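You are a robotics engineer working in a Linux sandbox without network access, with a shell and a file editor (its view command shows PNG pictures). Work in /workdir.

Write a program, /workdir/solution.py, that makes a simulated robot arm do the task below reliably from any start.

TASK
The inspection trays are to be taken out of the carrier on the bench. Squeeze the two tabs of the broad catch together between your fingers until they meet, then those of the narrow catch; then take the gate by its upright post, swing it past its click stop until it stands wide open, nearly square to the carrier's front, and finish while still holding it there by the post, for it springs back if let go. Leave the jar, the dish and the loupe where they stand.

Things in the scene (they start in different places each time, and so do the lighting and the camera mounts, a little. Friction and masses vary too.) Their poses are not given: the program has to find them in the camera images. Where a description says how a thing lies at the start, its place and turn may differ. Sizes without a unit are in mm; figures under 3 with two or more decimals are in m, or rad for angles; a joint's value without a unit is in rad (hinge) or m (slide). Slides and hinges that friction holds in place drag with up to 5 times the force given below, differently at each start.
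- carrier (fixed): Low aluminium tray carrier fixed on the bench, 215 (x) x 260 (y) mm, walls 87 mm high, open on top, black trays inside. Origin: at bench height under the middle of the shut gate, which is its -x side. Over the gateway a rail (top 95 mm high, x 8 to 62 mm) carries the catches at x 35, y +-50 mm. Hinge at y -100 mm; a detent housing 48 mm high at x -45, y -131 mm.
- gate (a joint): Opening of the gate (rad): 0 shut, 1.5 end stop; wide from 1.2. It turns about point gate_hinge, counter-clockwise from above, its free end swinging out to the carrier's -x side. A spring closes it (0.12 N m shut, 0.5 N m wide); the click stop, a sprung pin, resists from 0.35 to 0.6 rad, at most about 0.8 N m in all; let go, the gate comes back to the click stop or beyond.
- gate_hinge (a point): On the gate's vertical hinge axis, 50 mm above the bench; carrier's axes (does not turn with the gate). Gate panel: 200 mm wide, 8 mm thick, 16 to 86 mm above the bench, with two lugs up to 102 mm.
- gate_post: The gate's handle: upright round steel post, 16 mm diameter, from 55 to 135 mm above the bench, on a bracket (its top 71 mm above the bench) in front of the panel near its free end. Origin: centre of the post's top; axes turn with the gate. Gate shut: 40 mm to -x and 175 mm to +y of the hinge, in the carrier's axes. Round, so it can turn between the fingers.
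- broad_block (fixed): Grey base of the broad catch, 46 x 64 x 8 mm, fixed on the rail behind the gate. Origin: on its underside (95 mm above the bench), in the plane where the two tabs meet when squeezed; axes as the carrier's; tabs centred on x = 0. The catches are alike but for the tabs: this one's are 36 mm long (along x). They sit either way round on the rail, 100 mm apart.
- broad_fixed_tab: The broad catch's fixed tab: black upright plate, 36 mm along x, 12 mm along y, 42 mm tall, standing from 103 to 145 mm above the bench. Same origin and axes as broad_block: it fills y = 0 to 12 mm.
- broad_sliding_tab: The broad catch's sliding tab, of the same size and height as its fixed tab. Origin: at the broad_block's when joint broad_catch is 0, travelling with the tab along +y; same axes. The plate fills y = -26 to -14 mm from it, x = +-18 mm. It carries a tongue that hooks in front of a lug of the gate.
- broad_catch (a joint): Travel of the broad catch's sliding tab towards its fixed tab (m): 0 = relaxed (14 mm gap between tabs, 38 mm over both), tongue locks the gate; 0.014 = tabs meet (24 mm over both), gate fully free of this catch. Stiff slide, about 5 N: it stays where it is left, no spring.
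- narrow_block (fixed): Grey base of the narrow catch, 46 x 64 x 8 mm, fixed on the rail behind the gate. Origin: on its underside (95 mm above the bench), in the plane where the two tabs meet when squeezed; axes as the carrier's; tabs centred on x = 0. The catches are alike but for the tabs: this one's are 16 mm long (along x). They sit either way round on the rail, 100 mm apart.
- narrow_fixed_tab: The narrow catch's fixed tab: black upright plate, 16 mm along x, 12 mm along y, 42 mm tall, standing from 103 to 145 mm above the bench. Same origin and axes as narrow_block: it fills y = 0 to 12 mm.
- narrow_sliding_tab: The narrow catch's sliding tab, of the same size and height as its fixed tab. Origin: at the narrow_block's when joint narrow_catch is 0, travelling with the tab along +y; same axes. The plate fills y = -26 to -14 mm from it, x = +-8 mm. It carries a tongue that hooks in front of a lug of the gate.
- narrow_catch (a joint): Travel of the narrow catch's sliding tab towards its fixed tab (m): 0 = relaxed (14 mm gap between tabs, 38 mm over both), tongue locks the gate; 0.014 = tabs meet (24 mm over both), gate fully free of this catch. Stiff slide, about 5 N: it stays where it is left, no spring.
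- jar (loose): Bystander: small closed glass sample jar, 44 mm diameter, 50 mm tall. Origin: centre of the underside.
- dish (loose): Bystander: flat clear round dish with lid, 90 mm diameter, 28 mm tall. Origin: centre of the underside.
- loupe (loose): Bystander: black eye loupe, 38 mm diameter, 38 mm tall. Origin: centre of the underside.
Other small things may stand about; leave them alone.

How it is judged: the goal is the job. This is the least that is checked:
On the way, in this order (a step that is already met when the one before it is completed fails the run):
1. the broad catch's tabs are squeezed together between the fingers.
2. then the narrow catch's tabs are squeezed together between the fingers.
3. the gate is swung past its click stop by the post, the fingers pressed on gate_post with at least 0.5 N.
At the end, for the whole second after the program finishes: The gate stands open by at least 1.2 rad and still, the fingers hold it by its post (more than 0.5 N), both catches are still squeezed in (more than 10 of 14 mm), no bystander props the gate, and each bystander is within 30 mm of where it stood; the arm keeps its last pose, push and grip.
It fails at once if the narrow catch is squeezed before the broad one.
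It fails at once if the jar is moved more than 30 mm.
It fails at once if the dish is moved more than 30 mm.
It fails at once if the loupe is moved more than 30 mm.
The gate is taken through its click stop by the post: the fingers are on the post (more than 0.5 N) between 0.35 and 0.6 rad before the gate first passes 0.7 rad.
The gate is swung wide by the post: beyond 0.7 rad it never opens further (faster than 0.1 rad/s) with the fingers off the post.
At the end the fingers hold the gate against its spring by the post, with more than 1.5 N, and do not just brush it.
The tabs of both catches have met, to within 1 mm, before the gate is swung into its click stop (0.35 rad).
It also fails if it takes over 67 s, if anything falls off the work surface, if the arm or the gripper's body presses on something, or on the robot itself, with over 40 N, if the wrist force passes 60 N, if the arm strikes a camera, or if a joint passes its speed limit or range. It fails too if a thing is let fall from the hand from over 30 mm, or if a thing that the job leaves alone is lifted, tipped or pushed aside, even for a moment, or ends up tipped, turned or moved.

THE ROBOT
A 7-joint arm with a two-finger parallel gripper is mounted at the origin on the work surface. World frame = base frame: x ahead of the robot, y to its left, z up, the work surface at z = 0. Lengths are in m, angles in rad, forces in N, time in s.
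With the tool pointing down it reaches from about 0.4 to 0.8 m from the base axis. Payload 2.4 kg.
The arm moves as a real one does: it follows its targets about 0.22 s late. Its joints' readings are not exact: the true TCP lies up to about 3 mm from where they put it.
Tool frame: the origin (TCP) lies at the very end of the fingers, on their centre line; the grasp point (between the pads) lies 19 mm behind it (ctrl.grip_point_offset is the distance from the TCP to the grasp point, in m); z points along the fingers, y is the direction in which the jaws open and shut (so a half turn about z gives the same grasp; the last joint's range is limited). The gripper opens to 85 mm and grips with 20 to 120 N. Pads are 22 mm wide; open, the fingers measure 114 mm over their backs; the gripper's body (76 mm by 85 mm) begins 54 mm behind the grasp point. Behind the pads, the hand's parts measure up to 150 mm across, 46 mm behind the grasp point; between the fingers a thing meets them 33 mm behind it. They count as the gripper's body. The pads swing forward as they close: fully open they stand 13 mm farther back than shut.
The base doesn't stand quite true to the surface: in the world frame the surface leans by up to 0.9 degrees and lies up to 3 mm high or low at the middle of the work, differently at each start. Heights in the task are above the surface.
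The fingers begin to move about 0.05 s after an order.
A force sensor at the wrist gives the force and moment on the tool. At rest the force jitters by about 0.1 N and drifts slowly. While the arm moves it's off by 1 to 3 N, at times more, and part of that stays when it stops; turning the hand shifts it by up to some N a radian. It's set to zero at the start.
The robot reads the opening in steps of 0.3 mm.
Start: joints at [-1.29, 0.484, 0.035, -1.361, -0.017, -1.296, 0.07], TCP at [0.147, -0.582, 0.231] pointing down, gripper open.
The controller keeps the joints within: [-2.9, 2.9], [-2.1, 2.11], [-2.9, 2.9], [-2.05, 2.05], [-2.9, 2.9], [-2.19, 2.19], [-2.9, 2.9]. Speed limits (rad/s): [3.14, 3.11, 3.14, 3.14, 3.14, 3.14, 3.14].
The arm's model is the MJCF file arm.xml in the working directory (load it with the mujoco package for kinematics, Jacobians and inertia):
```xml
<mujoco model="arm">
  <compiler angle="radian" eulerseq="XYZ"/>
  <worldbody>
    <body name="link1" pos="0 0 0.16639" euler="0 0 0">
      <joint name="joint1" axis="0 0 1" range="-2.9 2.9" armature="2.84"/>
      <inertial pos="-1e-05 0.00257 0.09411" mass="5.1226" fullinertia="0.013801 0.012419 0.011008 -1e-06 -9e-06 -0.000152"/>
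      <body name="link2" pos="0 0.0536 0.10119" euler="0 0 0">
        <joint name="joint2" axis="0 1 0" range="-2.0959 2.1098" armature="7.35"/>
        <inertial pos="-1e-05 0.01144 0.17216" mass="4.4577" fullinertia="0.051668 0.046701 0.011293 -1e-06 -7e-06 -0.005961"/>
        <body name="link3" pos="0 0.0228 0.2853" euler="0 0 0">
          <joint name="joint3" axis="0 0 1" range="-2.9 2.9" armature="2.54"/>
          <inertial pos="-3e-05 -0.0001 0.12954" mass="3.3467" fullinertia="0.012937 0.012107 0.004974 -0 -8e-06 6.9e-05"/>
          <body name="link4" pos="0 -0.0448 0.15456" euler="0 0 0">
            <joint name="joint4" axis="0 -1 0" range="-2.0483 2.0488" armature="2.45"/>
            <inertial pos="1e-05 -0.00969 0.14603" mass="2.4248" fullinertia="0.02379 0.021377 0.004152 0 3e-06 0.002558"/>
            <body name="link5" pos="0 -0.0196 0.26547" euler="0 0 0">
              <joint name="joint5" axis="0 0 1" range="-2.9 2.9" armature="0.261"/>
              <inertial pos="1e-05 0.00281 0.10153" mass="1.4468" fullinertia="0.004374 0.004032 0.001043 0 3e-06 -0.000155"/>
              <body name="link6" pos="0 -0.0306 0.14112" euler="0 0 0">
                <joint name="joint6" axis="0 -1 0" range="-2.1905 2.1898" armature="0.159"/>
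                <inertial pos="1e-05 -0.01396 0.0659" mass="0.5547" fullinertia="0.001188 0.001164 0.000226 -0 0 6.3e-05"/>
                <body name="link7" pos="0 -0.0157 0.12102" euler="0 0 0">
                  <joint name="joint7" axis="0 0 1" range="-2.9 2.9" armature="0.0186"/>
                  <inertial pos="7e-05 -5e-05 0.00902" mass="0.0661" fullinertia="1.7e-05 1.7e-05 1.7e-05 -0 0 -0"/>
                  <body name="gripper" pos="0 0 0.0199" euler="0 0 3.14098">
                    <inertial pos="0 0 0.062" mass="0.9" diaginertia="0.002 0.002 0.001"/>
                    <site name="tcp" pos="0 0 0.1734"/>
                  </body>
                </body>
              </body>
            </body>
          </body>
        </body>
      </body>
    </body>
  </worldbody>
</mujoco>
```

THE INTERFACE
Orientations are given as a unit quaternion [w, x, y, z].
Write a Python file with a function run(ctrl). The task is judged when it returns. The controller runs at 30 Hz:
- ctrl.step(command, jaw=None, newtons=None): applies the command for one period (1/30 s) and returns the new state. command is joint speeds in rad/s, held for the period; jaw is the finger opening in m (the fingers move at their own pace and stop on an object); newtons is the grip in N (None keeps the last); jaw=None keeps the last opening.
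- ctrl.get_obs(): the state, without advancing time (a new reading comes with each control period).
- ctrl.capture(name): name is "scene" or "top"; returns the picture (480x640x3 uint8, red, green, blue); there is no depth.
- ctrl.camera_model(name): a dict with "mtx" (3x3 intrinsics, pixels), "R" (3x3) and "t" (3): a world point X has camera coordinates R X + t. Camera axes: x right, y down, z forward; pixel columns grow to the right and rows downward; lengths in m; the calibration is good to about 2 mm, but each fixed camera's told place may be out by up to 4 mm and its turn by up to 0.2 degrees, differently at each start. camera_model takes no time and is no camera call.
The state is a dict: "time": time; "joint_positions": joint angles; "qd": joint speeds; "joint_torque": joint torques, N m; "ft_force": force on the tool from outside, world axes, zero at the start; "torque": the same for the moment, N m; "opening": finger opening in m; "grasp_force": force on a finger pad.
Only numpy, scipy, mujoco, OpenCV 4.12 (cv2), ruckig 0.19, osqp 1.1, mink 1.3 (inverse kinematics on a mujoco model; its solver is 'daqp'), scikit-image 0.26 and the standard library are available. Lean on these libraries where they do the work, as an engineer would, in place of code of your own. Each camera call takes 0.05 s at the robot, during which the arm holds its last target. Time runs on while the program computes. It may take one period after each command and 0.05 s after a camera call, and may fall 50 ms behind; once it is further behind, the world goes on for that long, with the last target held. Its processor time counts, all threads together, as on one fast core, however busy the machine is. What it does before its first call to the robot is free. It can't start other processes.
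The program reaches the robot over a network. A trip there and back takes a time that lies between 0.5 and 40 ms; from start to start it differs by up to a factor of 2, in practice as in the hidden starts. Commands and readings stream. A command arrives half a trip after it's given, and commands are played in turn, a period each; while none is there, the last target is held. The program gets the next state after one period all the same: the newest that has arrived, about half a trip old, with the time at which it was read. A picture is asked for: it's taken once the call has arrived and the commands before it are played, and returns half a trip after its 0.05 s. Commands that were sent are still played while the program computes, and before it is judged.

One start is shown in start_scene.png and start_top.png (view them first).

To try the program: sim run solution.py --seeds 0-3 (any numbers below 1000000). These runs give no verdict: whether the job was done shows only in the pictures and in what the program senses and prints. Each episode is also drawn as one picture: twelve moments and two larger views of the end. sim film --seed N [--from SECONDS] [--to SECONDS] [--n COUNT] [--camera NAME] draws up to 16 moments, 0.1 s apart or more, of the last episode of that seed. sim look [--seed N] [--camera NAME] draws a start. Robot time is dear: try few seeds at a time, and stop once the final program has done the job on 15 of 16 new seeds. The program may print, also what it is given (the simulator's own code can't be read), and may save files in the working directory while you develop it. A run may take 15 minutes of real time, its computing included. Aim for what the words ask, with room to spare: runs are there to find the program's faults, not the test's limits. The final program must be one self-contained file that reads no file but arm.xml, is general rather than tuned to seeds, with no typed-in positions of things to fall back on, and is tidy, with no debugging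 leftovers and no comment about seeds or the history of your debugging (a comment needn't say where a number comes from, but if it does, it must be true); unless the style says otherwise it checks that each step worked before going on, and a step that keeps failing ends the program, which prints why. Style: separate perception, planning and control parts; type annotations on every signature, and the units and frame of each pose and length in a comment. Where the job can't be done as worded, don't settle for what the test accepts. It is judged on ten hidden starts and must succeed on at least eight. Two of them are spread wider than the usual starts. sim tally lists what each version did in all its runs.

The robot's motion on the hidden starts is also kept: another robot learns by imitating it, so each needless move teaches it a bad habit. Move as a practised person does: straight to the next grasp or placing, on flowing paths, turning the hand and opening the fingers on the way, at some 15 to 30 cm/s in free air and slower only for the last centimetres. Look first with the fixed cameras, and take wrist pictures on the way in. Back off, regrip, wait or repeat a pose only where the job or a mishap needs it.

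View /workdir/start_scene.png

View /workdir/start_top.png

```bash
cd /workdir; ls -la; cat arm.xml | head -5; sim --help; sim run --help; sim look --help; sim film --help; nproc; python -V
```

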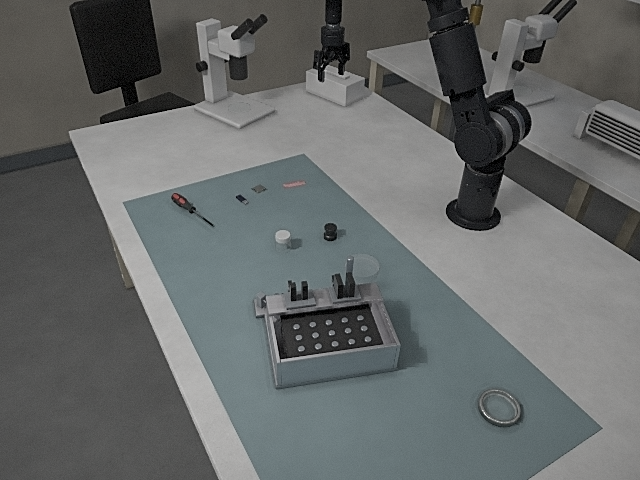

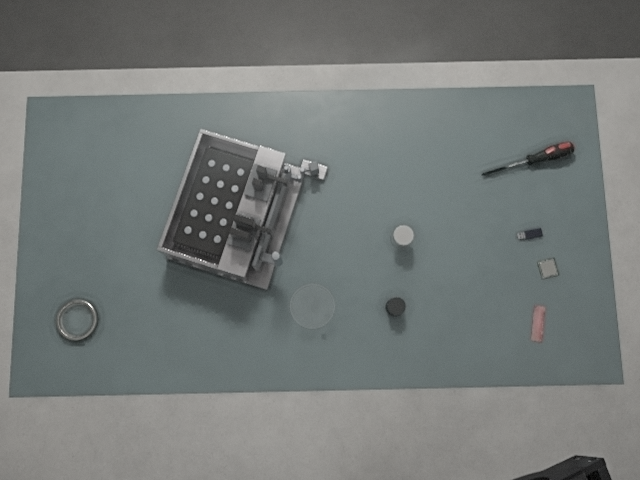

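```text
total 780
drwxr-xr-x  3 agent agent   4096 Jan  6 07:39 .
drwxr-xr-x 23 root  root    4096 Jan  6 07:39 ..
-rw-r--r--  1 agent agent   2407 Jan  1  1970 arm.xml
drwxr-xr-x  2 agent agent   4096 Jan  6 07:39 pics
-rw-r--r--  1 agent agent 430931 Jan  1  1970 start_scene.png
-rw-r--r--  1 agent agent 344924 Jan  1  1970 start_top.png
<mujoco model="arm">
  <compiler angle="radian" eulerseq="XYZ"/>
  <worldbody>
    <body name="link1" pos="0 0 0.16639" euler="0 0 0">
      <joint name="joint1" axis="0 0 1" range="-2.9 2.9" armature="2.84"/>
usage: sim [-h] {run,look,film,tally} ...

positional arguments:
  {run,look,film,tally}

options:
  -h, --help            show this help message and exit
usage: sim run [-h] [--seeds SEEDS] [--film] program

positional arguments:
  program

options:
  -h, --help     show this help message and exit
  --seeds SEEDS
  --film
usage: sim look [-h] [--seed SEED] [--camera CAMERA]

options:
  -h, --help       show this help message and exit
  --seed SEED
  --camera CAMERA
usage: sim film [-h] [--seed SEED] [--from START] [--to STOP] [--n N]
                [--camera CAMERA]

options:
  -h, --help       show this help message and exit
  --seed SEED
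  --from START
  --to STOP
  --n N
  --camera CAMERA
4
Python 3.13.15
```

```bash
cd /workdir; mkdir -p data; cat > grab.py <<'E'
import numpy as np, pickle, time, os
def run(ctrl):
    d={}
    for n in ("scene","top"):
        d[n]=[ctrl.capture(n) for _ in range(3)]; d[n+"_m"]=ctrl.camera_model(n)
    d["obs"]=ctrl.get_obs()
    print(d["obs"], d["top_m"], d["scene_m"], ctrl.grip_point_offset, [a for a in dir(ctrl) if a[0]!='_'])
    pickle.dump(d,open("data/g_%d.pkl"%time.time_ns(),"wb"))
E
sim run grab.py --seeds 0-1; ls data pics
```

```text
seed 0: ran (1.63 s)
  peaks (forces smoothed over 0.04 s; joint_speed as a share of its limit): {'wrist_N': 0.02, 'joint_speed': 0.0}
  printed:
    {'time': 0.3333, 'joint_positions': array([-1.29029256,  0.48449159,  0.03538234, -1.36098903, -0.01702473,
           -1.29648253,  0.07010613]), 'qd': array([-0.0003886 ,  0.00036019, -0.00049043,  0.00036115, -0.00033912,
            0.00024525, -0.00205375]), 'joint_torque': array([-1.00324514e-01, -3.90301458e+01, -1.58311313e+00,  1.66868417e+01,
           -5.88402005e-01,  2.81098043e-02,  7.55014993e-03]), 'ft_force': array([-0.0528904 , -0.01176456, -0.06116388]), 'torque': array([ 0.00749255,  0.01182078, -0.0187736 ]), 'grasp_force': 0.0, 'opening': 0.085344} {'mtx': array([[636.19331016,   0.        , 321.76981309],
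           [  0.        , 636.19331016, 244.09689292],
           [  0.        ,   0.        ,   1.        ]]), 'R': array([[-0.0058758 , -0.99996183, -0.00646664],
           [-0.98319354,  0.00695704, -0.18243371],
           [ 0.18247174,  0.00528601, -0.98319689]]), 't': array([0.01169106, 0.55715986, 1.16026588])} {'mtx': array([[521.95895187,   0.        , 315.39308786],
           [  0.        , 521.95895187, 241.66812867],
           [  0.        ,   0.        ,   1.        ]]), 'R': array([[-0.86314916,  0.50481955,  0.01143468],
           [ 0.33272823,  0.58564646, -0.73912796],
           [-0.37982292, -0.63417304, -0.67346797]]), 't': array([ 0.4467198 , -0.12076278,  1.55811881])} 0.0187 ['PlanningError', 'camera_model', 'capture', 'get_obs', 'grip_point_offset', 'step']
seed 1: ran (1.64 s)
  peaks (forces smoothed over 0.04 s; joint_speed as a share of its limit): {'wrist_N': 0.02, 'joint_speed': 0.0}
  printed:
    {'time': 0.3417, 'joint_positions': array([-1.29030876,  0.48552672,  0.03536843, -1.36184331, -0.01701653,
           -1.29651353,  0.07013373]), 'qd': array([ 2.20790451e-03,  3.50109965e-05, -2.02366341e-03, -4.30109745e-04,
           -4.09371590e-03,  4.29179582e-04,  9.12342880e-04]), 'joint_torque': array([ 4.10642579e-01, -3.50469231e+01, -1.34679269e+00,  1.42702355e+01,
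           -6.33866681e-01,  2.23992869e-03,  2.20293634e-02]), 'ft_force': array([ 0.07673035, -0.05690512,  0.08516642]), 'torque': array([-0.00224116,  0.00974167, -0.00617338]), 'grasp_force': 0.0, 'opening': 0.085344} {'mtx': array([[636.19331016,   0.        , 321.76981309],
           [  0.        , 636.19331016, 244.09689292],
           [  0.        ,   0.        ,   1.        ]]), 'R': array([[-0.01992869, -0.99979893, -0.00222544],
           [-0.98375176,  0.02000596, -0.17841593],
           [ 0.17842458, -0.00136632, -0.98395264]]), 't': array([0.03242847, 0.55627271, 1.1847149 ])} {'mtx': array([[521.95895187,   0.        , 315.39308786],
           [  0.        , 521.95895187, 241.66812867],
           [  0.        ,   0.        ,   1.        ]]), 'R': array([[-0.85342151,  0.52098538,  0.01568304],
           [ 0.3332671 ,  0.56856237, -0.75211028],
           [-0.40075525, -0.63664045, -0.65885064]]), 't': array([ 0.43807739, -0.13100364,  1.52953954])} 0.0187 ['PlanningError', 'camera_model', 'capture', 'get_obs', 'grip_point_offset', 'step']
2 run
data:
g_1799221240986762422.pkl
g_1799221241019064535.pkl

pics:
```

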